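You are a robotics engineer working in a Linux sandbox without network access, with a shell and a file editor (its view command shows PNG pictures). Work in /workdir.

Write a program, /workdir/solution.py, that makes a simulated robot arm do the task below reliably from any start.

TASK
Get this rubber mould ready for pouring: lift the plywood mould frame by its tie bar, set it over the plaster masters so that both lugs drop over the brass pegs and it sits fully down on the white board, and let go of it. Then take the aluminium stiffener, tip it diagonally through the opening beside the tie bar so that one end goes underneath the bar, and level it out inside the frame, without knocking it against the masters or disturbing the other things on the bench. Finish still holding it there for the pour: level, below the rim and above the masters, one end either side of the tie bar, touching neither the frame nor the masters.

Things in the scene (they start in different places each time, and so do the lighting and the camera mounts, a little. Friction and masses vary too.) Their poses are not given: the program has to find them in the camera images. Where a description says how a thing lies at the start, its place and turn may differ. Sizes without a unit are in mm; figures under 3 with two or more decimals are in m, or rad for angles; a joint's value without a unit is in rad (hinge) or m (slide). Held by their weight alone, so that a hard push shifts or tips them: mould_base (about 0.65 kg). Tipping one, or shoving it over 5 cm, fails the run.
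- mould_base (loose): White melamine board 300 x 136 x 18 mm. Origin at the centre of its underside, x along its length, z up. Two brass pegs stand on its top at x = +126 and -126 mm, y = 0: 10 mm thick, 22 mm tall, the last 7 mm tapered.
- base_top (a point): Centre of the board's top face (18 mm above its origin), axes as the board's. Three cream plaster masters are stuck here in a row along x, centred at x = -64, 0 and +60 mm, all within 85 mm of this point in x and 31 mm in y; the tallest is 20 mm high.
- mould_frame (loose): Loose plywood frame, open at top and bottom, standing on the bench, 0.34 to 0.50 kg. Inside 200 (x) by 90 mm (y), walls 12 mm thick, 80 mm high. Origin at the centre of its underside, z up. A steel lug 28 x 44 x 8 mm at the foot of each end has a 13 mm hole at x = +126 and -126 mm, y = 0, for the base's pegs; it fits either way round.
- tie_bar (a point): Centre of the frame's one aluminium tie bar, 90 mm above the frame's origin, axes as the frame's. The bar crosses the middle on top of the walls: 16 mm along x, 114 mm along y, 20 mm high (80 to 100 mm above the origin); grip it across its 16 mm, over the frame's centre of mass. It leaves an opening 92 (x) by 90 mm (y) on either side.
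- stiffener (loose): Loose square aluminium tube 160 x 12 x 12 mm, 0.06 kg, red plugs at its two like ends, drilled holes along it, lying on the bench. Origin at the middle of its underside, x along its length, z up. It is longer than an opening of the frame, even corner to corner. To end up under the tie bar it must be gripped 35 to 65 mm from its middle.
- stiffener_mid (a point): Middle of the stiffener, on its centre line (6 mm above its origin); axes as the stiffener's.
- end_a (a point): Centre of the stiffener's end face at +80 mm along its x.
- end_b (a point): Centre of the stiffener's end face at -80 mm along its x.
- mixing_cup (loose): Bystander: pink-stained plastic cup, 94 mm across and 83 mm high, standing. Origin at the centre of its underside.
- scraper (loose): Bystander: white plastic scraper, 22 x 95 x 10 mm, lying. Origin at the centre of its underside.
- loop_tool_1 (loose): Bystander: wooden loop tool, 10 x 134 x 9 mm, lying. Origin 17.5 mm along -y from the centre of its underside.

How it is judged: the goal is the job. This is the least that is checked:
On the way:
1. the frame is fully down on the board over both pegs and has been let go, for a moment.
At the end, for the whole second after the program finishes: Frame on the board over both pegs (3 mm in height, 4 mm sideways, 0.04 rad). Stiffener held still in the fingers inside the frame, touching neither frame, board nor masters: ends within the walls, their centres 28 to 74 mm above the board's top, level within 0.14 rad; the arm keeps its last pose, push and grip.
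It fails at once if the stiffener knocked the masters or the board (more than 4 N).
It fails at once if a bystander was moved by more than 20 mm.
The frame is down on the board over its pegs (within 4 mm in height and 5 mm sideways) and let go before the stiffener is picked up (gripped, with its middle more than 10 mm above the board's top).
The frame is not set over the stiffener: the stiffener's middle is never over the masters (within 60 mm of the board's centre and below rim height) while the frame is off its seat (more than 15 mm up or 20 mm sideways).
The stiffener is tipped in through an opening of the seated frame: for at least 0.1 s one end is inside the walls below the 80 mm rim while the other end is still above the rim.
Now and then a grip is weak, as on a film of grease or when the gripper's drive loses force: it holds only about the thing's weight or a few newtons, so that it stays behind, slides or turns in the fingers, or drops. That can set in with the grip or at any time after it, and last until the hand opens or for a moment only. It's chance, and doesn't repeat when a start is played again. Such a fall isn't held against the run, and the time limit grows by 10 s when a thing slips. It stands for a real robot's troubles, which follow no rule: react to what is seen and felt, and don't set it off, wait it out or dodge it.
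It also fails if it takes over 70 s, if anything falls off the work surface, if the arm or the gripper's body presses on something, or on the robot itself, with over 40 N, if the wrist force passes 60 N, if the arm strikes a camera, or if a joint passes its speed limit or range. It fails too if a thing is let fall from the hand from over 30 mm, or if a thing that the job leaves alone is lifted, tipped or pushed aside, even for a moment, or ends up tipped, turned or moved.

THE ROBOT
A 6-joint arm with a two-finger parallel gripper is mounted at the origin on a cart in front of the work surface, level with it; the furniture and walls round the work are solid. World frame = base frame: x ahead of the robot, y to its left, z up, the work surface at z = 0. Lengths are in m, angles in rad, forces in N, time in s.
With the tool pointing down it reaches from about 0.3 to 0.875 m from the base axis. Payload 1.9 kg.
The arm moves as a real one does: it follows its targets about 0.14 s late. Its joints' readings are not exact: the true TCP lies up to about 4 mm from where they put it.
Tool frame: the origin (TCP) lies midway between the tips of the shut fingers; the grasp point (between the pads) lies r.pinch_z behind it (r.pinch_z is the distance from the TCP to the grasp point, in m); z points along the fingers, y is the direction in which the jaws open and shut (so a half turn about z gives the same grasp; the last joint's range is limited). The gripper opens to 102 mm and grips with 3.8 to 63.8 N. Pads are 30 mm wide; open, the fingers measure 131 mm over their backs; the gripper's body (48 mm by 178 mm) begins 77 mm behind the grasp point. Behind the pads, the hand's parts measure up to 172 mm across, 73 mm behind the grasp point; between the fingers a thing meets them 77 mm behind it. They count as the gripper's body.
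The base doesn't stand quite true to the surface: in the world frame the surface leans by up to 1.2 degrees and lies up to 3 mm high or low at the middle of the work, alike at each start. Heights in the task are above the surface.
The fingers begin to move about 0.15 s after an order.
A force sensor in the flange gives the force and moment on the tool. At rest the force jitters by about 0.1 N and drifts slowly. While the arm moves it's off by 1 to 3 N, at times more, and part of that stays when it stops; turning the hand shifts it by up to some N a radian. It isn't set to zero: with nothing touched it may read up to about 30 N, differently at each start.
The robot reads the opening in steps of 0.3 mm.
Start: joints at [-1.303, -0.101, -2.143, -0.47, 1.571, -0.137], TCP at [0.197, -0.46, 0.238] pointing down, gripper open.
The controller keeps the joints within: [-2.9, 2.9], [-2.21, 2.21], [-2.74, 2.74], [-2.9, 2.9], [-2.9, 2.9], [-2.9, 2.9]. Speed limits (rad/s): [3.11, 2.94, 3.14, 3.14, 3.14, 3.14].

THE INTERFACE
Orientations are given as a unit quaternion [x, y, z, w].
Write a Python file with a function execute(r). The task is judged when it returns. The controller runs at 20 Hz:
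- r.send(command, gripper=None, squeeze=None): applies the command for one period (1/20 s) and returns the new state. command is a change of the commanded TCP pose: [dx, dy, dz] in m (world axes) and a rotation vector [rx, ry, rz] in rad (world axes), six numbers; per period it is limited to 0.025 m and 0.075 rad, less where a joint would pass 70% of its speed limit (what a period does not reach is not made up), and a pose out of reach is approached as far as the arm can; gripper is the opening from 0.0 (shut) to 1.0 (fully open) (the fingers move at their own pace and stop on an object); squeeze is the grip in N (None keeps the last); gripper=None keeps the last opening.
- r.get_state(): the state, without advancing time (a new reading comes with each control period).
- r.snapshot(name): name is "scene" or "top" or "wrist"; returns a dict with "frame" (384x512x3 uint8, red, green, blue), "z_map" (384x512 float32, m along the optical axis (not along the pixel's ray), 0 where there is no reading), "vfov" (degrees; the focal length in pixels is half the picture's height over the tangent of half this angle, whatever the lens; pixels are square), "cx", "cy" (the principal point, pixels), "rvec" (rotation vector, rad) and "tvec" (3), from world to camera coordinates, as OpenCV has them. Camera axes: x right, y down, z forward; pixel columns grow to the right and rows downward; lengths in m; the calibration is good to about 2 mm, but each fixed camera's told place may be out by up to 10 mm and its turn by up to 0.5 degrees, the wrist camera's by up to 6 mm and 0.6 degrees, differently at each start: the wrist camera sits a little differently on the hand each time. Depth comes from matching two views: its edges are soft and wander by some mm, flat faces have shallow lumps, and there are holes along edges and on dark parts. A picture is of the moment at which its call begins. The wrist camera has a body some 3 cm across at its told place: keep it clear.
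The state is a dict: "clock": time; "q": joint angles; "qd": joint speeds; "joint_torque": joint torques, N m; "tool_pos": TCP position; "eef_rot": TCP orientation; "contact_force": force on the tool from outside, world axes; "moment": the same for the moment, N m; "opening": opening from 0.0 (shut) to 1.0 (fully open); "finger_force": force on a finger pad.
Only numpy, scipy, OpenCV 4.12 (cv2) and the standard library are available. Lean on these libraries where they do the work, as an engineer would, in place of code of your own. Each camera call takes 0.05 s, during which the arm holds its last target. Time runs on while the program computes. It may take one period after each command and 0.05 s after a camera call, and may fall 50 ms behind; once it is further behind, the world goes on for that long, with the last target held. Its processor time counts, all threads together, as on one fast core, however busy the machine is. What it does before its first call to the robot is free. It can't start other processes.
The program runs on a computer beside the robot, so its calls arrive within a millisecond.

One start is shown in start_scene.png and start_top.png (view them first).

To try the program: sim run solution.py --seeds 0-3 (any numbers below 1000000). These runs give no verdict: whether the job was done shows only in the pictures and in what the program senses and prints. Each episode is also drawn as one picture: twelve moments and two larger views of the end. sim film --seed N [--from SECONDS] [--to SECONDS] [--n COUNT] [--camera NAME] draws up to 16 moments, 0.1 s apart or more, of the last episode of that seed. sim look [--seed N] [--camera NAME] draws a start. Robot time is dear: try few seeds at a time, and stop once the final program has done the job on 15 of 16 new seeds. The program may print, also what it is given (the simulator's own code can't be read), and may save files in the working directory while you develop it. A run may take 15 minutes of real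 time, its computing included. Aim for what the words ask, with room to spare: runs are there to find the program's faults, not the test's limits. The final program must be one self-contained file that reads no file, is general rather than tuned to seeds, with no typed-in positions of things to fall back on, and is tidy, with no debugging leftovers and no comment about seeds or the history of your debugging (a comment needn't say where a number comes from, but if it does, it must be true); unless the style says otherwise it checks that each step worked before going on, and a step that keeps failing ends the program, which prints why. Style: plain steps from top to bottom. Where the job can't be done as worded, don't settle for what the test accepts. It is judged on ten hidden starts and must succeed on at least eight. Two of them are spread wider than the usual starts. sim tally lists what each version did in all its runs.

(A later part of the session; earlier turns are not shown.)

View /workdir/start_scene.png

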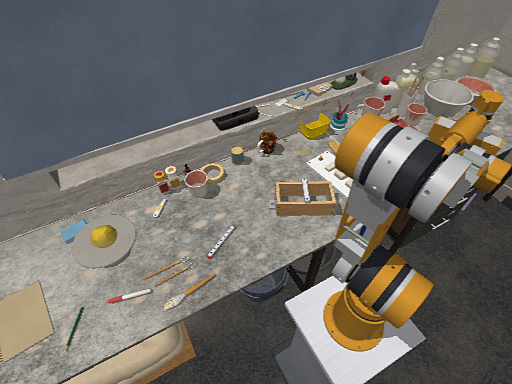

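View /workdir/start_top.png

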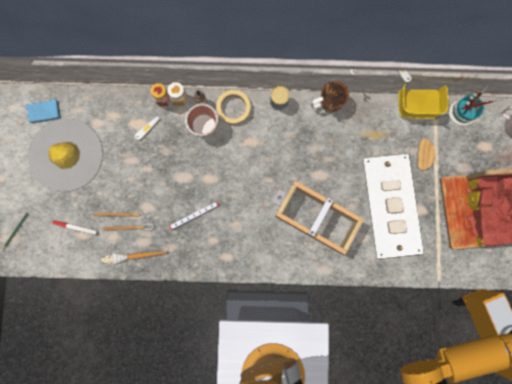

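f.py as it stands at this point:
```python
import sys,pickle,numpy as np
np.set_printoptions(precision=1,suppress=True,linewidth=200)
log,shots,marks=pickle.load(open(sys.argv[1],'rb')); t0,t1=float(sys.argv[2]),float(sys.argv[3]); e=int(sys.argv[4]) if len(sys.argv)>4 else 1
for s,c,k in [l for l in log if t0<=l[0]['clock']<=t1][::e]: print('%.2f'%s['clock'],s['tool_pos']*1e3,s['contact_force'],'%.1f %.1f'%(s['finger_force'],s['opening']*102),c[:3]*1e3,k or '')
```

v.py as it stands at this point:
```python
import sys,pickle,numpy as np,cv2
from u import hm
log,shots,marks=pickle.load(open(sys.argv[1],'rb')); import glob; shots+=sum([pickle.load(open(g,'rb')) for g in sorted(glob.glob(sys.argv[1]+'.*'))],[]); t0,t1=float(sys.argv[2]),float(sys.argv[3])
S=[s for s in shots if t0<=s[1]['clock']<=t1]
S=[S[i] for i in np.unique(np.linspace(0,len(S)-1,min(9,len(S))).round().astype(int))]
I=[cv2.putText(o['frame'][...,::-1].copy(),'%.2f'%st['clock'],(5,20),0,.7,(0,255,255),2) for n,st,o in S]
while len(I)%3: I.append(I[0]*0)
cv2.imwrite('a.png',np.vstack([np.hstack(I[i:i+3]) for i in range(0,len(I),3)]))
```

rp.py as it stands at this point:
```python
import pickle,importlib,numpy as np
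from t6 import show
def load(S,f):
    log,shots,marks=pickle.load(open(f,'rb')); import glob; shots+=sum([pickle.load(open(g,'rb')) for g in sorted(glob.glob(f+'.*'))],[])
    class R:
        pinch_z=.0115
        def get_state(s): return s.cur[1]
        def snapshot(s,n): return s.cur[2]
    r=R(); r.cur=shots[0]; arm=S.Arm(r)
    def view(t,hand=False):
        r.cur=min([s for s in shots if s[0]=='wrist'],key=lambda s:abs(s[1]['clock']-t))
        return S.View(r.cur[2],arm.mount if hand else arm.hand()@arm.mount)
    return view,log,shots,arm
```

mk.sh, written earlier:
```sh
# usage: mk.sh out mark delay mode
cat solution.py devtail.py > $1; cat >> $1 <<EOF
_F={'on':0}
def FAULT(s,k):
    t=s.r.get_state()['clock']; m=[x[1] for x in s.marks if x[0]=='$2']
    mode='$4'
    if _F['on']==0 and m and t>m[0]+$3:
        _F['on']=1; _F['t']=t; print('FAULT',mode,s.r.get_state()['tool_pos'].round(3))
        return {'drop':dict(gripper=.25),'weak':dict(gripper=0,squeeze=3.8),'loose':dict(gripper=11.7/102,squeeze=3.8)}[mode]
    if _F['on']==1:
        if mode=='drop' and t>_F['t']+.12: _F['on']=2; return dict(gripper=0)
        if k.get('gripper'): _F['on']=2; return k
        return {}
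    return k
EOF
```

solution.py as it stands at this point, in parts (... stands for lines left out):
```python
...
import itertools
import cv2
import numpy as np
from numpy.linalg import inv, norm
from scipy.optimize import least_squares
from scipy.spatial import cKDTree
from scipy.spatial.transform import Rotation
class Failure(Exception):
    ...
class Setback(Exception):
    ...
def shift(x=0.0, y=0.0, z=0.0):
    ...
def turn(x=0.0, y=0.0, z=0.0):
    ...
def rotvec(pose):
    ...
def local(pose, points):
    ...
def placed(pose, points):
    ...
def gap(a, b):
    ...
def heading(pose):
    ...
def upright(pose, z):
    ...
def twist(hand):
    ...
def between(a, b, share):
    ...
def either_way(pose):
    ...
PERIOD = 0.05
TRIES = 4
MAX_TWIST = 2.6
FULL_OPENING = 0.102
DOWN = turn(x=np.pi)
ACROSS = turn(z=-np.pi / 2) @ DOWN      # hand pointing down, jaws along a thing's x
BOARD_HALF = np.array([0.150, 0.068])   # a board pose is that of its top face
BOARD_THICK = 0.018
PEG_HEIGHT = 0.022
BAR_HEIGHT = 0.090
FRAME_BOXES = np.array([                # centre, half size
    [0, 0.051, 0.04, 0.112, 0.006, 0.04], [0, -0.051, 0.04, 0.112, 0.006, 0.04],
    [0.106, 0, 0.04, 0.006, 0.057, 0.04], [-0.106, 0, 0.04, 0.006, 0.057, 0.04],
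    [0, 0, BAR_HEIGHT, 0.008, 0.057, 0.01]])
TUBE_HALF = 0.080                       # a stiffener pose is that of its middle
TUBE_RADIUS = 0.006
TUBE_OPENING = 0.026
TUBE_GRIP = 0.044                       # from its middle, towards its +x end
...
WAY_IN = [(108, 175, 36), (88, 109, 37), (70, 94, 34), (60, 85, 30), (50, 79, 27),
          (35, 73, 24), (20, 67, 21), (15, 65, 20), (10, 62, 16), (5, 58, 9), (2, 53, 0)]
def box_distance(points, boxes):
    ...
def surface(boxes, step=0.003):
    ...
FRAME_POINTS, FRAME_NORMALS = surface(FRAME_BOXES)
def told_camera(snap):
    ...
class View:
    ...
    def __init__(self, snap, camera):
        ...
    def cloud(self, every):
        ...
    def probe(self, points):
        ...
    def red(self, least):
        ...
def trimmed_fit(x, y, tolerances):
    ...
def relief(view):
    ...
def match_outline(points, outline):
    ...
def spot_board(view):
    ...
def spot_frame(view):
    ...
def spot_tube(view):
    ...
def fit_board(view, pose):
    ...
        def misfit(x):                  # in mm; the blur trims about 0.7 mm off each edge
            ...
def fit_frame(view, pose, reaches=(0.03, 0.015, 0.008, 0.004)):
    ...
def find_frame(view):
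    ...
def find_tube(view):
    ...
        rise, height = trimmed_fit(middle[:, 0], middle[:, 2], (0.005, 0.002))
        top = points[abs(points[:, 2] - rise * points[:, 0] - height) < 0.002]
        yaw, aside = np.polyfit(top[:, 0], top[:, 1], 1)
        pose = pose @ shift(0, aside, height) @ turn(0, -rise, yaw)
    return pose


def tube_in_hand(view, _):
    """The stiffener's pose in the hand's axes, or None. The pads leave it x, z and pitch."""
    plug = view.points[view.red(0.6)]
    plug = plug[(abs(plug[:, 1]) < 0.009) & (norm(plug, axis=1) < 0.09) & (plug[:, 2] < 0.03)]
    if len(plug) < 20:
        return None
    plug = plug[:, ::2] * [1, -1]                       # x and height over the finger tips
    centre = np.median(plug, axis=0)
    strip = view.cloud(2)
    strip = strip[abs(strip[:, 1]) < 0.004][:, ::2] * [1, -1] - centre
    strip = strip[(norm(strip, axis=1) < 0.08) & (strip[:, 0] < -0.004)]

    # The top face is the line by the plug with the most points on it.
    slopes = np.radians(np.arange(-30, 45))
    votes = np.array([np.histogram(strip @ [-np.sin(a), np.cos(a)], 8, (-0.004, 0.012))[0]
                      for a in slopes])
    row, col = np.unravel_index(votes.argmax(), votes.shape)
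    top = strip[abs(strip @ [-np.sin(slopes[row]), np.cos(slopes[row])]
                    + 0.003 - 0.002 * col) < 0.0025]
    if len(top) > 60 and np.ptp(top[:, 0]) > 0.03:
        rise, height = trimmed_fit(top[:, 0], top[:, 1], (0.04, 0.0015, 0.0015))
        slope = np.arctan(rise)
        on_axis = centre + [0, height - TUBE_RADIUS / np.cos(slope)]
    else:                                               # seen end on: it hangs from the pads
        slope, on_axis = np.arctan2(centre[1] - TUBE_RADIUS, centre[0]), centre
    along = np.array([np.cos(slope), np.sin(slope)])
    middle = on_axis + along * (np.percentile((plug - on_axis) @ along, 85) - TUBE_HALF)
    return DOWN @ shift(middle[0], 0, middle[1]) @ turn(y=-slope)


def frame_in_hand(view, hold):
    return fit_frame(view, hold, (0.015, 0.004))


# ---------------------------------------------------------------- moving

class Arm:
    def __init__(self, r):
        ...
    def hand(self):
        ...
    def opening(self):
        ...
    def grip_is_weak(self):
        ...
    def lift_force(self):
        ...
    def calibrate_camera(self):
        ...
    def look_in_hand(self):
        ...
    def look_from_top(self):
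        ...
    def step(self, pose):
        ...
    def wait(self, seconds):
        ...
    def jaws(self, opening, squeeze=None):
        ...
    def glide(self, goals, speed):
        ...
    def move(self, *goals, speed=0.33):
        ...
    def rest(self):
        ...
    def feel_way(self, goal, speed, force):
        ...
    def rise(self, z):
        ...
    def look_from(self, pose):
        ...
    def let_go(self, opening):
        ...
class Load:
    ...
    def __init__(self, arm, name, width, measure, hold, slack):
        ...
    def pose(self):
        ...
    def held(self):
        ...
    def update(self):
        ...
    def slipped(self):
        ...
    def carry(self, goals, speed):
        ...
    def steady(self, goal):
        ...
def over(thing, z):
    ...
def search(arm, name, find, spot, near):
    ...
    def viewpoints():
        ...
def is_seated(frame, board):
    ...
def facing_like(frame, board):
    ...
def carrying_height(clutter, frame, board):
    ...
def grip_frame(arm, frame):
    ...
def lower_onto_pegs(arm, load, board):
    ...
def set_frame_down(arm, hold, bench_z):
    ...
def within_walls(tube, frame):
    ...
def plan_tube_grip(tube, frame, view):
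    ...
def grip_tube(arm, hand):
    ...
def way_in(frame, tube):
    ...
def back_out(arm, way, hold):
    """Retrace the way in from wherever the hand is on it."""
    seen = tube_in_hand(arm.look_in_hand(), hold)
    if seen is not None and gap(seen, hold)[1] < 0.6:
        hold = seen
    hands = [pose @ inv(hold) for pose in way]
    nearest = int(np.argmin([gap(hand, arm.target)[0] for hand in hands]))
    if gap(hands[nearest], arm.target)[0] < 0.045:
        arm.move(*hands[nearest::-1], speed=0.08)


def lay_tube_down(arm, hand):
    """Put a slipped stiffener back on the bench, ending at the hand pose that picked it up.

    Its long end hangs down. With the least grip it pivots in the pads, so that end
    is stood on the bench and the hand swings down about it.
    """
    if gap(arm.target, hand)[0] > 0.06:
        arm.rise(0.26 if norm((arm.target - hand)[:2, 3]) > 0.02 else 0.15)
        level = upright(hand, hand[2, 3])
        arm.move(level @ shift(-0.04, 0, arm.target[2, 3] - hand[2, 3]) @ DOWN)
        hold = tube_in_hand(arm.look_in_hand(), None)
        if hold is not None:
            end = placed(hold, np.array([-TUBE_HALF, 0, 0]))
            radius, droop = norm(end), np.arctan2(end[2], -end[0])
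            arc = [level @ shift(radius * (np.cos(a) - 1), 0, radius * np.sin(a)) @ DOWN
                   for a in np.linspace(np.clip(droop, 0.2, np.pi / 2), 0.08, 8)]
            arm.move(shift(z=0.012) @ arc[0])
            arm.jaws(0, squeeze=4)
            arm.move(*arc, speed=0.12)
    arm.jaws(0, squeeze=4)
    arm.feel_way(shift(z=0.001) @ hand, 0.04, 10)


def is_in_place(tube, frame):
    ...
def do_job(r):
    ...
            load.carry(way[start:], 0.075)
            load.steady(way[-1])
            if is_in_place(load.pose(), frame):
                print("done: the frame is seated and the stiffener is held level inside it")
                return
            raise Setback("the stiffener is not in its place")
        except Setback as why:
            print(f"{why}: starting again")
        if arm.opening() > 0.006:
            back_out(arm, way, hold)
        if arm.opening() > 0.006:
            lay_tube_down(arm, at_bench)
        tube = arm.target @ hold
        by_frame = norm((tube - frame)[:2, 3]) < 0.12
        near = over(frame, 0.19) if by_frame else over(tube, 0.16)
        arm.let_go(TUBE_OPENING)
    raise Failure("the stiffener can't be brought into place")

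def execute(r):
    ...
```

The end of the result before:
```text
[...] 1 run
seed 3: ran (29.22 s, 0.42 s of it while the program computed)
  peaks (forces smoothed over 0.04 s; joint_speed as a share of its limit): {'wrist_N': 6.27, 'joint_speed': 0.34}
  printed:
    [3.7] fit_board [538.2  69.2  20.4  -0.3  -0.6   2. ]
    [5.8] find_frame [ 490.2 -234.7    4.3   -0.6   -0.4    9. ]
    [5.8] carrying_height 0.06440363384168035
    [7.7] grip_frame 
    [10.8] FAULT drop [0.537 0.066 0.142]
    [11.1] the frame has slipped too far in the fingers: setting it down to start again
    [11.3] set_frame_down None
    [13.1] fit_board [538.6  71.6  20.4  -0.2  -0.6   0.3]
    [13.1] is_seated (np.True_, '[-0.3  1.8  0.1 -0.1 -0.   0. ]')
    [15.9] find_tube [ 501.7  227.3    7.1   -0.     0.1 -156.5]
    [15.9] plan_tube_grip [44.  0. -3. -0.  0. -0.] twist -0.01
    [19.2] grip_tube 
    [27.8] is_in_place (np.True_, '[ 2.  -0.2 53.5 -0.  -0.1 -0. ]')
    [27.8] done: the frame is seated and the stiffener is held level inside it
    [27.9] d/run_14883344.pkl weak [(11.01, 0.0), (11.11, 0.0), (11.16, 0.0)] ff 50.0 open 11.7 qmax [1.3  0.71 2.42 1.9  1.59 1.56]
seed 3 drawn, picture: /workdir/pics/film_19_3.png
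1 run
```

```bash
cd /workdir; python3 f.py d/run_14855391.pkl 25 30.6 5
```

```text
25.03 [549.5 216.6 175.7] [ -2.4   0.3 -18.4] 50.0 11.7 [  3.4 -10.6   1.1] 
25.38 [569.5 153.5 182. ] [ -2.6  -2.9 -17.6] 3.8 12.0 [  3.9 -12.1   1.2] 
25.83 [587.   97.7 187.4] [ -1.5  -2.2 -17.2] 3.8 12.0 [0. 0. 3.] 
26.08 [587.4  95.  203.8] [ -2.   -1.9 -17.3] 3.8 12.0 [0.  0.  7.7] 
26.33 [588.4  95.2 242.6] [ -2.   -0.6 -16.5] 3.8 12.0 [0.  0.  4.5] 
26.58 [587.9  96.1 260.8] [ -1.7  -3.  -17.5] 3.8 12.0 [-2.1  4.   0. ] 
26.83 [575.2 118.2 258.8] [ -1.5  -1.9 -16.8] 3.8 12.0 [-5.   9.3  0. ] 
27.08 [550.4 165.4 260. ] [ -1.8   0.2 -18.4] 3.8 12.0 [-6. 11.  0.] 
27.33 [521.1 219.7 260.5] [ -2.5  -1.3 -17.9] 3.8 12.0 [-5.   9.3  0. ] 
27.58 [497.3 263.8 261.1] [ -2.4  -1.1 -18.3] 3.8 12.0 [-2.1  4.   0. ] 
27.88 [488.8 279.3 259.5] [ -2.5  -1.6 -17.1] 3.8 12.0 [ 0.7  0.4 -4.7] 
28.13 [493.7 281.4 234.3] [ -2.1  -1.6 -16.5] 3.8 12.0 [  1.6   1.  -11.1] 
28.38 [501.8 286.  178.3] [ -1.9  -0.4 -16.5] 3.8 12.0 [  1.9   1.2 -13.2] 
28.63 [510.6 291.5 112.8] [ -0.1  -1.1 -17.6] 3.8 12.0 [  1.6   1.  -11.1] 
28.88 [516.3 295.2  58.3] [ -1.8  -0.2 -18.6] 3.8 12.0 [ 0.7  0.4 -4.7] 
29.13 [519.5 297.5  39.1] [ -1.7  -1.6 -17.6] 3.8 12.0 [ 0.   0.  -2.5] 
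29.38 [522.  299.5  29.3] [ -1.7  -1.5 -17.1] 3.8 12.0 [ 0.4  0.2 -3.5] 
29.63 [521.3 299.5  12.5] [ -2.2  -1.2 -17.9] 3.8 12.0 [ 0.   0.  -1.3] 
29.88 [523.2 300.3   8.8] [ -2.5  -1.3 -17.8] 3.8 12.0 [ 0.   0.  -0.5] 
30.13 [522.6 300.1   4.7] [ -1.7  -1.3 -17.2] 3.8 12.0 [0. 0. 0.] {'gripper': 0.2549019607843137, 'squeeze': None}
30.38 [522.7 300.2   4.8] [ -1.9  -0.9 -16.9] 0.0 25.0 [0. 0. 0.]
```

```bash
cd /workdir; sh mk.sh fa.py grip_tube 11.3 drop; sh mk.sh fb.py grip_tube 9.5 drop;  sh mk.sh fc.py grip_frame 4.3 drop; sim run fa.py --seeds 5; sim run fb.py --seeds 6; sim run fc.py --seeds 7
```

```text
seed 5: ran (67.55 s, 0.55 s of it while the program computed)
  peaks (forces smoothed over 0.04 s; joint_speed as a share of its limit): {'wrist_N': 6.99, 'joint_speed': 0.44}
  printed:
    [4.8] fit_board [453.4  38.   19.1   0.5   0.6 175.1]
    [6.8] find_frame [ 485.  -189.3    3.    -0.3   -0.8  -50.5]
    [6.8] carrying_height 0.06314477917681657
    [8.7] grip_frame 
    [14.8] lower_onto_pegs (np.True_, '[-0.6 -0.3  0.2 -0.3 -0.   0.1]', '[  0.3  -0.5  77.3 179.5   0.2 -89.9]')
    [17.1] fit_board [453.4  38.   19.2   0.6   0.6 175. ]
    [17.1] is_seated (np.True_, '[-0.6  0.3 -0.  -0.1 -0.   0.2]')
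    [18.9] find_tube [ 542.6  266.8    6.1    0.    -0.3 -112.1]
    [18.9] plan_tube_grip [44.  0. -3. -0.  0. -0.] twist 0.68
    [22.1] grip_tube 
    [30.2] FAULT drop [0.503 0.034 0.087]
    [30.4] the stiffener is not where the fingers should hold it: starting again
    [34.4] back_out None
    [37.0] find_tube [470.1  42.2  45.5  -0.   -0.4 165.4]
    [37.0] plan_tube_grip [44. -0. -3. -0.  0. -0.] twist -0.31
    [40.2] grip_tube 
    [40.3] the stiffener is not where the fingers should hold it: starting again
    [45.4] back_out None
    [50.4] lay_tube_down None
    [53.2] find_tube [ 542.5  266.1    6.    -0.    -0.2 -112.3]
    [53.2] plan_tube_grip [44. -0. -3. -0.  0. -0.] twist 0.68
    [56.5] grip_tube 
    [66.0] is_in_place (np.True_, '[ -1.9   0.1  53.2  -0.   -0.  180. ]')
    [66.0] done: the frame is seated and the stiffener is held level inside it
    [66.1] d/run_14960200.pkl weak [(30.4, 0.0), (30.55, 0.0)] ff 50.0 open 11.7 qmax [1.3  0.73 2.49 2.1  1.71 1.59]
seed 5 drawn, picture: /workdir/pics/film_20_5.png
1 run
seed 6: stopped at 70.00 s: out of time (70.0 s, 0.41 s of it while the program computed)
  peaks (forces smoothed over 0.04 s; joint_speed as a share of its limit): {'wrist_N': 4.45, 'joint_speed': 0.41}
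  printed:
    [4.1] fit_board [ 422.4 -360.8   23.4    0.8    0.2  177.6]
    [6.5] find_frame [ 573.1 -123.5    4.3   -0.2   -0.5  -61.1]
    [6.5] carrying_height 0.06737186570816414
    [8.4] grip_frame 
    [15.1] lower_onto_pegs (np.True_, '[-0.7  0.4  0.3  0.   0.   0. ]', '[  -0.2   -0.5   77.1 -179.9    0.1  -90.1]')
    [17.4] fit_board [ 422.4 -360.6   23.4    0.9    0.2  177.6]
    [17.4] is_seated (np.True_, '[ 0.   0.8 -0.   0.   0.   0.1]')
    [20.5] find_tube [410.2 202.4   7.4  -0.   -0.8 -68. ]
    [20.5] plan_tube_grip [44.  0. -3. -0.  0. -0.] twist 1.40
    [23.8] grip_tube 
    [30.1] FAULT drop [ 0.565 -0.361  0.221]
    [30.5] the stiffener is not where the fingers should hold it: starting again
    [33.1] find_tube [ 402.5 -372.4   49.9    0.     3.8  167.8]
    [33.2] plan_tube_grip [44. -0. -3. -0.  0. -0.] twist -2.56
    [39.5] grip_tube 
    [39.5] the stiffener is not where the fingers should hold it: starting again
    [44.7] back_out None
    [54.2] lay_tube_down None
    [57.0] find_tube [409.8 200.7   7.4  -0.   -0.8 -67.7]
    [57.0] plan_tube_grip [44.  0. -3. -0.  0.  0.] twist 1.41
    [60.3] grip_tube 
seed 6 drawn, picture: /workdir/pics/film_21_6.png
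1 run
seed 7: ran (42.48 s, 0.62 s of it while the program computed)
  peaks (forces smoothed over 0.04 s; joint_speed as a share of its limit): {'wrist_N': 4.78, 'joint_speed': 0.42}
  printed:
    [3.6] fit_board [466.4  69.5  20.4  -0.1  -0.3  -5.7]
    [6.1] find_frame [ 527.5 -181.1    4.4   -0.3    0.5   63.2]
    [6.1] carrying_height 0.06440253411516406
    [8.0] grip_frame 
    [10.5] FAULT drop [ 0.494 -0.044  0.142]
    [10.7] the frame has slipped too far in the fingers: setting it down to start again
    [10.9] set_frame_down None
    [13.2] fit_board [466.5  72.7  20.4  -0.1  -0.3  -5.4]
    [14.7] find_frame [485.5 -32.1  15.7   8.2  -2.5  10.5]
    [14.7] carrying_height 0.06441149406633652
    [16.7] grip_frame 
    [22.0] lower_onto_pegs (np.True_, '[ 0.5 -0.4 -0.1 -0.1  0.   0.1]', '[  0.5  -0.1  77.2 179.8  -0.1 -90.4]')
    [24.3] fit_board [466.6  72.4  20.5   0.   -0.3  -5.4]
    [24.3] is_seated (np.True_, '[ 0.   0.7 -0.3 -0.1  0.   0.1]')
    [28.2] find_tube [ 492.   246.     7.2    0.    -0.6 -104.7]
    [28.2] plan_tube_grip [44. -0. -3. -0.  0.  0.] twist 0.79
    [31.4] grip_tube 
    [41.0] is_in_place (np.True_, '[ 1.9 -0.1 53.2 -0.  -0.   0. ]')
    [41.0] done: the frame is seated and the stiffener is held level inside it
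    [41.1] d/run_15060858.pkl weak [(10.68, 0.0), (10.78, 0.0), (10.82, 0.0)] ff 50.0 open 11.7 qmax [1.3  0.65 2.5  2.05 1.72 1.72]
seed 7 drawn, picture: /workdir/pics/film_22_7.png
1 run
```

```bash
cd /workdir; python3 v.py d/run_14960200.pkl 29.9 53.3; python3 f.py d/run_14960200.pkl 39.3 40.8; ls d | tail -20
```

View /workdir/a.png

```text
39.30 [513.3  30.9  50. ] [  0.4 -16.7  -2.7] 0.0 26.0 [-0.   0.  -0.9] 
39.35 [513.1  30.9  49. ] [ -0.2 -16.4  -2.3] 0.0 26.0 [-0.   0.  -0.9] 
39.40 [513.   30.9  47.9] [  0.2 -16.6  -2.1] 0.0 26.0 [-0.   0.  -0.9] 
39.45 [512.8  30.9  46.8] [  0.1 -16.8  -2.5] 0.0 26.0 [-0.   0.  -0.8] 
39.50 [512.7  30.9  45.7] [  0.5 -16.4  -2.7] 0.0 26.0 [-0.   0.  -0.7] 
39.55 [512.6  31.   44.7] [  0.5 -16.6  -2.1] 0.0 26.0 [-0.   0.  -0.6] 
39.60 [512.6  31.   43.9] [  0.3 -16.4  -2.1] 0.0 26.0 [-0.   0.  -0.4] 
39.65 [512.6  31.   43.2] [  0.3 -16.5  -2.6] 0.0 26.0 [-0.   0.  -0.1] 
39.70 [512.6  31.   42.8] [  0.1 -16.7  -2.4] 0.0 26.0 [0. 0. 0.] 
39.75 [512.5  31.   42.5] [ -0.2 -16.5  -2.5] 0.0 26.0 [0. 0. 0.] 
39.80 [512.6  30.9  42.5] [ -0.  -16.3  -2.3] 0.0 26.0 [0. 0. 0.] 
39.85 [512.7  31.   42.5] [  0.1 -16.6  -2.5] 0.0 26.0 [0. 0. 0.] 
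39.90 [512.7  31.   42.5] [  0.1 -16.5  -2.1] 0.0 26.0 [0. 0. 0.] {'gripper': 0.0, 'squeeze': 50}
39.95 [512.7  31.   42.6] [ -0.  -16.7  -2.3] 0.0 26.0 [0.  0.  0.1] 
40.00 [512.7  30.9  42.6] [  0.1 -16.4  -2.2] 0.0 26.0 [0.  0.  0.1] 
40.05 [512.7  31.   42.6] [  0.1 -16.6  -2.3] 0.0 19.7 [0.  0.  0.2] 
40.10 [512.7  31.   42.6] [  0.2 -17.1  -2.7] 50.0 11.7 [0.  0.  0.2] 
40.15 [512.7  31.   42.6] [  0.1 -16.8  -2.8] 50.0 11.7 [0.  0.  0.2] 
40.20 [512.8  30.9  42.8] [  0.1 -16.7  -3.1] 50.0 11.7 [0.  0.  0.1] 
40.25 [512.9  30.9  43.1] [  0.1 -16.9  -3.1] 50.0 11.7 [0.  0.  0.1] 
40.40 [512.9  30.9  43.6] [ -0.  -17.1  -2.5] 50.0 11.7 [-0.   0.   0.1] 
40.45 [512.9  31.   43.6] [ -0.2 -16.8  -2.7] 50.0 11.7 [-0.1  0.   0.2] 
40.50 [512.8  30.9  43.7] [  0.3 -16.9  -2.5] 50.0 11.7 [-0.1  0.   0.3] 
40.55 [512.7  31.   43.7] [  0.5 -16.4  -2.7] 50.0 11.7 [-0.2  0.   0.4] 
40.60 [512.5  31.   43.8] [  0.5 -16.8  -3. ] 50.0 11.7 [-0.2  0.1  0.5] 
40.65 [512.3  31.   44.1] [  0.5 -16.4  -2.9] 50.0 11.7 [-0.3  0.1  0.5] 
40.70 [512.1  30.9  44.5] [  0.6 -16.1  -2.6] 50.0 11.7 [-0.3  0.1  0.6] 
40.75 [511.9  30.9  45. ] [  0.1 -16.6  -2.8] 50.0 11.7 [-0.4  0.1  0.7] 
40.80 [511.6  30.9  45.7] [  0.4 -17.   -2.8] 50.0 11.7 [-0.4  0.1  0.8] 
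run_14855391.pkl.000
run_14855391.pkl.025
run_14855391.pkl.050
run_14883344.pkl
run_14883344.pkl.000
run_14883344.pkl.025
run_14960200.pkl
run_14960200.pkl.000
run_14960200.pkl.025
run_14960200.pkl.050
run_15060858.pkl
run_15060858.pkl.000
run_15060858.pkl.025
run_15060858.pkl.050
start_1799213262878.pkl
start_1799213262891.pkl
start_1799213262941.pkl
start_1799213263015.pkl
start_1799213266994.pkl
start_1799213267014.pkl
```

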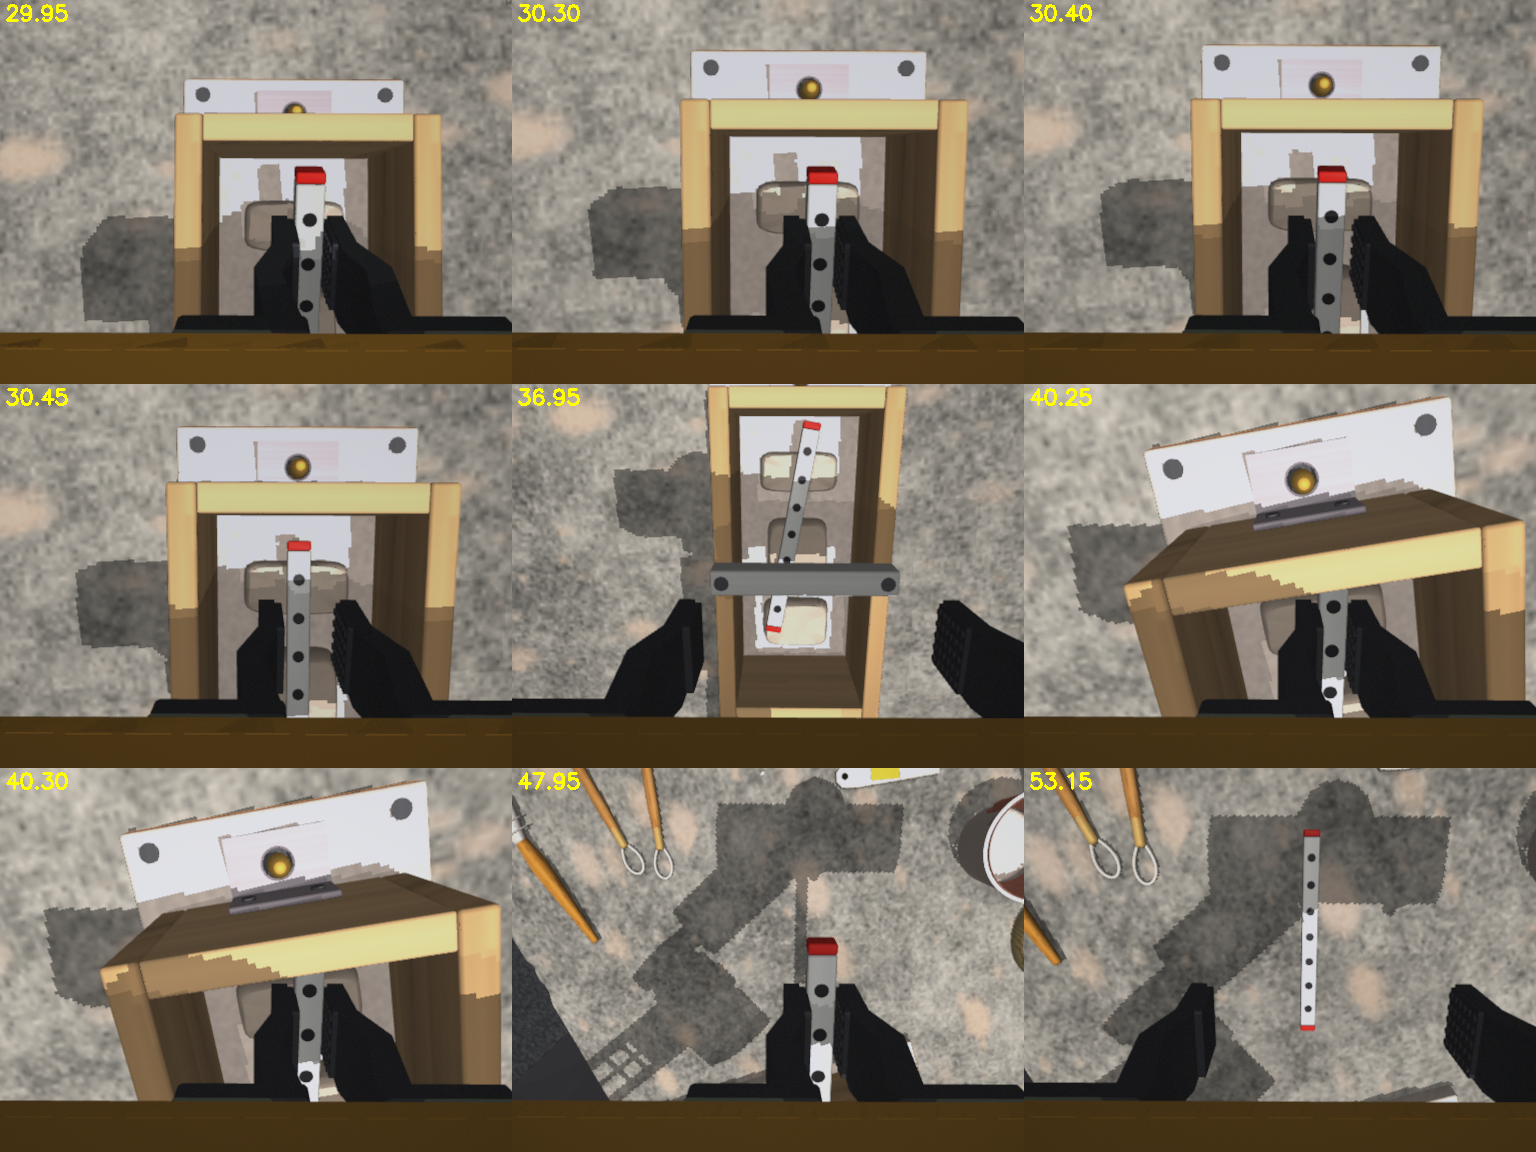

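```bash
cd /workdir; python3 - <<'E'
exec(open('ed.py').read())
between_("def tube_in_hand","def frame_in_hand",'''def tube_in_hand(view, hold):
    """The stiffener's pose in the hand's axes, or None. The pads leave it x, z and pitch."""
    plug = view.points[view.red(0.6)]
    plug = plug[(abs(plug[:, 1]) < 0.009) & (norm(plug, axis=1) < 0.09) & (plug[:, 2] < 0.03)]
    hidden = len(plug) < 150
    if hidden:                                          # by a wall: take it to be where it was
        plug = placed(hold, np.array([[TUBE_HALF, 0, 0.003]]))
    plug = plug[:, ::2] * [1, -1]                       # x and height over the finger tips
    centre = np.median(plug, axis=0)
    strip = view.cloud(2)
    strip = strip[abs(strip[:, 1]) < 0.004][:, ::2] * [1, -1] - centre
    strip = strip[(norm(strip, axis=1) < 0.08) & (strip[:, 0] < -0.004)]

    # The top face is the line by the plug with the most points on it.
    slopes = np.radians(np.arange(-30, 45))
    votes = np.array([np.histogram(strip @ [-np.sin(a), np.cos(a)], 8, (-0.004, 0.012))[0]
                      for a in slopes])
    row, col = np.unravel_index(votes.argmax(), votes.shape)
    top = strip[abs(strip @ [-np.sin(slopes[row]), np.cos(slopes[row])]
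                    + 0.003 - 0.002 * col) < 0.0025]
    if len(top) > 60 and np.ptp(top[:, 0]) > 0.03:
        rise, height = trimmed_fit(top[:, 0], top[:, 1], (0.04, 0.0015, 0.0015))
        slope = np.arctan(rise)
        on_axis = centre + [0, height - TUBE_RADIUS / np.cos(slope)]
    elif hidden:
        return None
    else:                                               # seen end on: it hangs from the pads
        slope, on_axis = np.arctan2(centre[1] - TUBE_RADIUS, centre[0]), centre
    along = np.array([np.cos(slope), np.sin(slope)])
    middle = on_axis + along * (np.percentile((plug - on_axis) @ along, 85) - TUBE_HALF)
    return DOWN @ shift(middle[0], 0, middle[1]) @ turn(y=-slope)


''')
rep("arm.move(*hands[nearest::-1], speed=0.08)","arm.move(*hands[nearest::-1], speed=0.12)")
rep("def lay_tube_down(arm, hand):","def lay_tube_down(arm, hand, hold):")
rep("tube_in_hand(arm.look_in_hand(), None)","tube_in_hand(arm.look_in_hand(), hold)")
rep("lay_tube_down(arm, at_bench)","lay_tube_down(arm, at_bench, hold)")
rep('''            print(f"{why}: starting again")
''','''            print(f"{why}: starting again")
        arm.wait(0.3)                   # the fingers shut if it has gone
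''')
save()
import solution as S
from rp import *
view,log,shots,arm=load(S,'d/run_14960200.pkl')
h=S.shift(-.044,0,-.003)@S.DOWN
for n,st,o in shots:
    if st['clock']>22:
        v=view(st['clock'],True); p=v.points[v.red(.6)]; print(round(st['clock'],2),len(p),show(S.tube_in_hand(v,h)))
E
```

```text
22.1 501 [-43.08  -0.    -2.78 180.     0.16   0.  ]
22.45 500 [-43.18  -0.    -2.86 180.    -0.01   0.  ]
22.9 489 [-43.22  -0.    -3.07 180.    -0.27   0.  ]
23.25 491 [-43.15  -0.    -2.97 180.    -0.1    0.  ]
23.6 486 [-43.29  -0.    -3.03 180.    -0.18   0.  ]
24.05 475 [-43.19  -0.    -2.97 180.    -0.17   0.  ]
24.4 473 [-43.14  -0.    -2.93 180.    -0.09   0.  ]
24.75 476 [-43.12  -0.    -2.9  180.    -0.08   0.  ]
25.1 486 [-43.25  -0.    -2.93 180.    -0.07   0.  ]
25.45 481 [-43.15  -0.    -3.05 180.    -0.14   0.  ]
25.8 635 [-43.17  -0.    -2.85 180.     0.01   0.  ]
26.15 491 [-43.17  -0.    -2.91 180.     0.01   0.  ]
26.7 486 [-43.21  -0.    -2.91 180.    -0.03   0.  ]
27.05 495 [-43.11  -0.    -3.06 180.    -0.17   0.  ]
27.4 502 [-43.27  -0.    -2.99 180.    -0.06   0.  ]
27.85 498 [-43.08  -0.    -3.11 180.    -0.25   0.  ]
28.2 506 [-43.22  -0.    -2.95 180.    -0.09   0.  ]
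28.55 482 [-43.08  -0.    -2.87 180.     0.08   0.  ]
28.9 493 [-43.18  -0.    -3.07 180.    -0.23   0.  ]
29.25 471 [-43.48  -0.    -2.99 180.    -0.14   0.  ]
29.6 497 [-43.2   -0.    -2.9  180.    -0.05   0.  ]
29.95 488 [-43.4   -0.    -2.94 180.    -0.08   0.  ]
30.3 494 [-43.06  -0.    -2.99 180.    -0.12   0.  ]
30.4 437 [-44.89   0.     6.19 180.     0.33   0.  ]
30.45 220 None
36.95 187 None
40.25 0 [-44.01  -0.    -2.87 180.    -0.17   0.  ]
40.3 0 [-44.02  -0.    -2.9  180.    -0.33   0.  ]
47.95 473 [-44.36  -0.    -2.76 180.    -0.06   0.  ]
53.15 164 None
56.45 500 [-44.02  -0.    -2.92 180.    -0.02   0.  ]
56.8 503 [-43.83  -0.    -2.95 180.    -0.06   0.  ]
57.25 502 [-43.98  -0.    -2.88 180.    -0.01   0.  ]
57.6 493 [-43.96  -0.    -2.91 180.     0.05   0.  ]
57.95 488 [-43.98  -0.    -3.12 180.    -0.19   0.  ]
58.4 479 [-43.95  -0.    -2.97 180.    -0.09   0.  ]
58.75 479 [-44.01  -0.    -2.93 180.    -0.08   0.  ]
59.1 496 [-43.86  -0.    -2.96 180.    -0.04   0.  ]
59.45 489 [-43.94  -0.    -2.96 180.    -0.09   0.  ]
59.8 483 [-43.99  -0.    -2.97 180.    -0.12   0.  ]
60.15 621 [-44.14  -0.    -3.03 180.    -0.13   0.  ]
60.5 492 [-44.03  -0.    -3.   180.    -0.13   0.  ]
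61.05 485 [-43.97  -0.    -2.77 180.     0.16   0.  ]
61.4 504 [-44.09  -0.    -2.98 180.    -0.08   0.  ]
61.75 507 [-43.84  -0.    -2.91 180.     0.03   0.  ]
62.2 506 [-44.15  -0.    -3.08 180.    -0.14   0.  ]
62.55 494 [-44.04  -0.    -2.94 180.    -0.02   0.  ]
62.9 489 [-44.03  -0.    -2.94 180.    -0.08   0.  ]
63.25 485 [-43.86  -0.    -2.85 180.     0.03   0.  ]
63.6 488 [-43.89  -0.    -2.9  180.     0.     0.  ]
63.95 489 [-44.17  -0.    -2.95 180.    -0.02   0.  ]
64.3 488 [-43.9   -0.    -2.85 180.    -0.01   0.  ]
64.65 495 [-44.06  -0.    -2.87 180.     0.02   0.  ]
65.0 499 [-44.11  -0.    -3.1  180.    -0.22   0.  ]
65.35 505 [-43.85  -0.    -3.   180.    -0.07   0.  ]
66.0 496 [-44.04  -0.    -2.99 180.    -0.1    0.  ]
66.05 502 [-43.88  -0.    -3.22 180.    -0.38   0.  ]
```

```bash
cd /workdir; cat solution.py devtail.py > dev.py; sim run dev.py --seeds 8-15 | grep -v -e carrying_height -e drawn -e printed: -e grip_frame
```

```text
seed 8: ran (34.68 s, 0.38 s of it while the program computed)
  peaks (forces smoothed over 0.04 s; joint_speed as a share of its limit): {'wrist_N': 4.58, 'joint_speed': 0.29}
    [2.1] fit_board [ 425.  -319.4   22.3   -0.5    0.1    6.5]
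    [4.2] find_frame [529.5 -62.5   2.9  -0.5   0.5  36. ]
    [12.4] lower_onto_pegs (np.True_, '[ 0.6 -0.7  0.2 -0.1 -0.1 -0.1]', '[  -0.9   -0.2   77.4 -179.9   -0.1  -89.7]')
    [14.7] fit_board [ 425.  -319.6   22.4   -0.4    0.2    6.7]
    [14.7] is_seated (np.True_, '[-0.4 -0.2 -0.1 -0.1  0.  -0.4]')
    [19.1] find_tube [ 478.9  266.9    6.4    0.    -0.4 -115.2]
    [19.1] plan_tube_grip [44.  0. -3. -0.  0.  0.] twist 0.58
    [22.4] grip_tube 
    [33.3] is_in_place (np.True_, '[ 1.9 -0.2 53.3 -0.  -0.1 -0. ]')
    [33.3] done: the frame is seated and the stiffener is held level inside it
    [33.4] d/run_15186747.pkl weak [] ff 50.0 open 11.7 qmax [1.3  0.66 2.4  1.62 2.06 0.89]
seed 9: ran (33.58 s, 0.38 s of it while the program computed)
  peaks (forces smoothed over 0.04 s; joint_speed as a share of its limit): {'wrist_N': 7.09, 'joint_speed': 0.31}
    [3.1] fit_board [446.3 -53.1  21.   -0.9  -0.2   6.5]
    [5.2] find_frame [ 604.1 -288.6    5.3   -0.9   -0.3  -14.9]
    [13.3] lower_onto_pegs (np.True_, '[ 0.5 -0.3  0.2 -0.  -0.  -0. ]', '[  -1.7    0.1   77.  -179.7   -0.2  -90.1]')
    [15.6] fit_board [446.4 -53.6  21.   -0.8  -0.1   6.6]
    [15.6] is_seated (np.True_, '[-0.  -0.7  0.  -0.2  0.  -0.1]')
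    [19.2] find_tube [ 481.8  337.2    6.2   -0.     0.3 -131.7]
    [19.2] plan_tube_grip [44.  0. -3. -0.  0. -0.] twist 0.22
    [22.4] grip_tube 
    [32.2] is_in_place (np.True_, '[ 1.9 -0.2 53.2 -0.  -0.  -0. ]')
    [32.2] done: the frame is seated and the stiffener is held level inside it
    [32.3] d/run_15189158.pkl weak [] ff 50.0 open 11.7 qmax [1.3  0.72 2.51 2.05 1.79 1.29]
seed 10: ran (34.43 s, 0.48 s of it while the program computed)
  peaks (forces smoothed over 0.04 s; joint_speed as a share of its limit): {'wrist_N': 6.51, 'joint_speed': 0.33}
    [2.9] fit_board [ 552.9 -228.7   22.6   -0.5   -0.7   -7.7]
    [5.3] find_frame [542.2  14.2   2.6  -0.4   0.   62.6]
    [8.6] the frame moved 5 mm, 0.00 rad in the fingers
    [14.2] lower_onto_pegs (np.True_, '[ 0.5 -0.4 -0.1 -0.1  0.   0. ]', '[ -1.   -0.7  81.9 179.9   0.1 -90.1]')
    [16.5] fit_board [ 552.6 -229.1   22.6   -0.4   -0.7   -7.6]
    [16.5] is_seated (np.True_, '[ 0.9 -0.  -0.1 -0.1  0.  -0.1]')
    [19.3] find_tube [491.6 271.3   6.7  -0.    0.6 122.1]
    [19.3] plan_tube_grip [44.  0. -3. -0.  0. -0.] twist -1.44
    [22.6] grip_tube 
    [33.0] is_in_place (np.True_, '[ 2.  -0.2 53.3 -0.  -0.1 -0. ]')
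    [33.0] done: the frame is seated and the stiffener is held level inside it
    [33.0] d/run_15165136.pkl weak [] ff 49.9 open 11.7 qmax [1.3  0.75 2.21 1.74 1.8  1.41]
seed 11: ran (36.38 s, 0.47 s of it while the program computed)
  peaks (forces smoothed over 0.04 s; joint_speed as a share of its limit): {'wrist_N': 7.03, 'joint_speed': 0.31}
    [4.4] fit_board [ 597.8 -246.5   23.1    0.6    1.   169.3]
    [6.8] find_frame [439.9  51.5   2.4  -0.2  -1.2 -47. ]
    [15.0] lower_onto_pegs (np.True_, '[-0.4  0.1 -0.4 -0.1 -0.  -0. ]', '[  -0.2   -0.    81.9 -179.9   -0.1  -90. ]')
    [17.2] fit_board [ 597.9 -246.4   23.     0.7    1.   169.4]
    [17.2] is_seated (np.True_, '[-1.3  0.9 -0.3 -0.1 -0.  -0. ]')
    [20.5] find_tube [ 494.8  299.5    7.    -0.     0.1 -146.4]
    [20.5] plan_tube_grip [44.  0. -3. -0.  0.  0.] twist 0.04
    [23.8] grip_tube 
    [28.7] the stiffener moved 6 mm, 0.10 rad in the fingers
    [34.9] is_in_place (np.True_, '[ -2.    0.2  53.3  -0.   -0.1 180. ]')
    [34.9] done: the frame is seated and the stiffener is held level inside it
    [35.0] d/run_15180968.pkl weak [(28.48, 8.9)] ff 50.0 open 11.7 qmax [1.3  0.76 2.5  1.48 1.74 1.91]
seed 12: ran (33.34 s, 0.39 s of it while the program computed)
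  peaks (forces smoothed over 0.04 s; joint_speed as a share of its limit): {'wrist_N': 5.86, 'joint_speed': 0.34}
    [4.9] fit_board [588.4  17.5  21.6   0.6   0.3 172.5]
    [6.8] find_frame [ 543.4 -190.5    4.8   -0.4   -0.3  -32.4]
    [14.5] lower_onto_pegs (np.True_, '[-0.6  0.2  0.1 -0.1  0.  -0.2]', '[   0.2   -0.8   77.3 -180.     0.2  -89.8]')
    [16.8] fit_board [588.4  17.5  21.5   0.6   0.3 172.5]
    [16.8] is_seated (np.True_, '[-0.2  1.   0.  -0.1  0.  -0.1]')
    [18.9] find_tube [ 459.5  288.7    7.2   -0.    -0.2 -134.6]
    [18.9] plan_tube_grip [44.  0. -3. -0.  0. -0.] twist 0.21
    [22.1] grip_tube 
    [32.0] is_in_place (np.True_, '[ -2.    0.2  53.3  -0.   -0.1 180. ]')
    [32.0] done: the frame is seated and the stiffener is held level inside it
    [32.0] d/run_15199037.pkl weak [] ff 50.0 open 11.7 qmax [1.3  0.76 2.3  1.79 1.63 1.56]
seed 13: ran (34.27 s, 0.37 s of it while the program computed)
  peaks (forces smoothed over 0.04 s; joint_speed as a share of its limit): {'wrist_N': 5.58, 'joint_speed': 0.38}
    [3.8] fit_board [541.   60.1  20.6  -0.7  -0.1  -5.4]
    [5.9] find_frame [ 579.  -172.5    4.5   -0.9    0.4   41.5]
    [14.1] lower_onto_pegs (np.True_, '[ 0.4 -0.3 -0.3 -0.1 -0.  -0.1]', '[ -1.7   0.3  77.7 180.   -0.3 -90. ]')
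    [16.4] fit_board [540.7  60.1  20.6  -0.7  -0.1  -5.4]
    [16.4] is_seated (np.True_, '[ 0.1 -0.7 -0.1  0.  -0.   0. ]')
    [20.1] find_tube [ 475.   258.4    6.8   -0.     0.1 -119.9]
    [20.1] plan_tube_grip [44.  0. -3. -0.  0. -0.] twist 0.51
    [23.3] grip_tube 
    [32.9] is_in_place (np.True_, '[ 2.  -0.2 53.3 -0.  -0.1 -0. ]')
    [32.9] done: the frame is seated and the stiffener is held level inside it
    [33.0] d/run_15215164.pkl weak [] ff 50.0 open 11.7 qmax [1.3  0.71 2.41 1.87 1.67 1.71]
seed 14: ran (32.27 s, 0.38 s of it while the program computed)
  peaks (forces smoothed over 0.04 s; joint_speed as a share of its limit): {'wrist_N': 6.84, 'joint_speed': 0.44}
    [3.5] fit_board [503.4  29.3  20.4  -0.6  -0.5   8.4]
    [5.7] find_frame [ 469.9 -207.6    3.8   -0.8    0.2   66.6]
    [9.3] the frame moved 3 mm, 0.01 rad in the fingers
    [14.3] lower_onto_pegs (np.True_, '[ 0.5 -0.4  0.5 -0.   0.  -0.1]', '[  -1.2   -0.4   79.9 -179.9    0.   -89.9]')
    [16.6] fit_board [503.4  28.8  20.5  -0.6  -0.5   8.4]
    [16.6] is_seated (np.True_, '[ 0.8 -0.3  0.1 -0.   0.  -0. ]')
    [18.3] find_tube [424.7 213.8   6.7   0.    0.6 119.7]
    [18.3] plan_tube_grip [44. -0. -3. -0.  0. -0.] twist -1.43
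    [21.6] grip_tube 
    [30.9] is_in_place (np.True_, '[ 1.9 -0.2 53.3 -0.  -0.1  0. ]')
    [30.9] done: the frame is seated and the stiffener is held level inside it
    [31.0] d/run_15217391.pkl weak [] ff 49.9 open 11.7 qmax [1.3  0.66 2.45 1.96 1.7  1.39]
seed 15: ran (34.98 s, 0.38 s of it while the program computed)
  peaks (forces smoothed over 0.04 s; joint_speed as a share of its limit): {'wrist_N': 5.04, 'joint_speed': 0.43}
    [5.0] fit_board [526.   77.6  20.5   1.1   0.3 177. ]
    [7.5] find_frame [ 541.6 -170.6    4.2   -0.3   -0.5  -77. ]
    [16.2] lower_onto_pegs (np.True_, '[-0.7  0.1  0.2 -0.   0.   0. ]', '[   0.6   -0.8   77.1 -179.9    0.3  -89.9]')
    [18.5] fit_board [526.   77.8  20.4   1.2   0.3 176.9]
    [18.5] is_seated (np.True_, '[-0.3  1.7 -0.1 -0.1  0.   0.1]')
    [21.2] find_tube [548.7 314.    7.    0.   -0.1 177.4]
    [21.2] plan_tube_grip [44.  0. -3. -0.  0.  0.] twist -0.53
    [24.4] grip_tube 
    [25.0] the stiffener moved 8 mm, 0.11 rad in the fingers
    [33.6] is_in_place (np.True_, '[  -2.     0.2   53.3   -0.    -0.1 -180. ]')
    [33.6] done: the frame is seated and the stiffener is held level inside it
    [33.7] d/run_15236690.pkl weak [(24.88, 4.9)] ff 50.0 open 11.3 qmax [1.3  0.78 2.4  1.69 1.61 1.53]
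8 run
```

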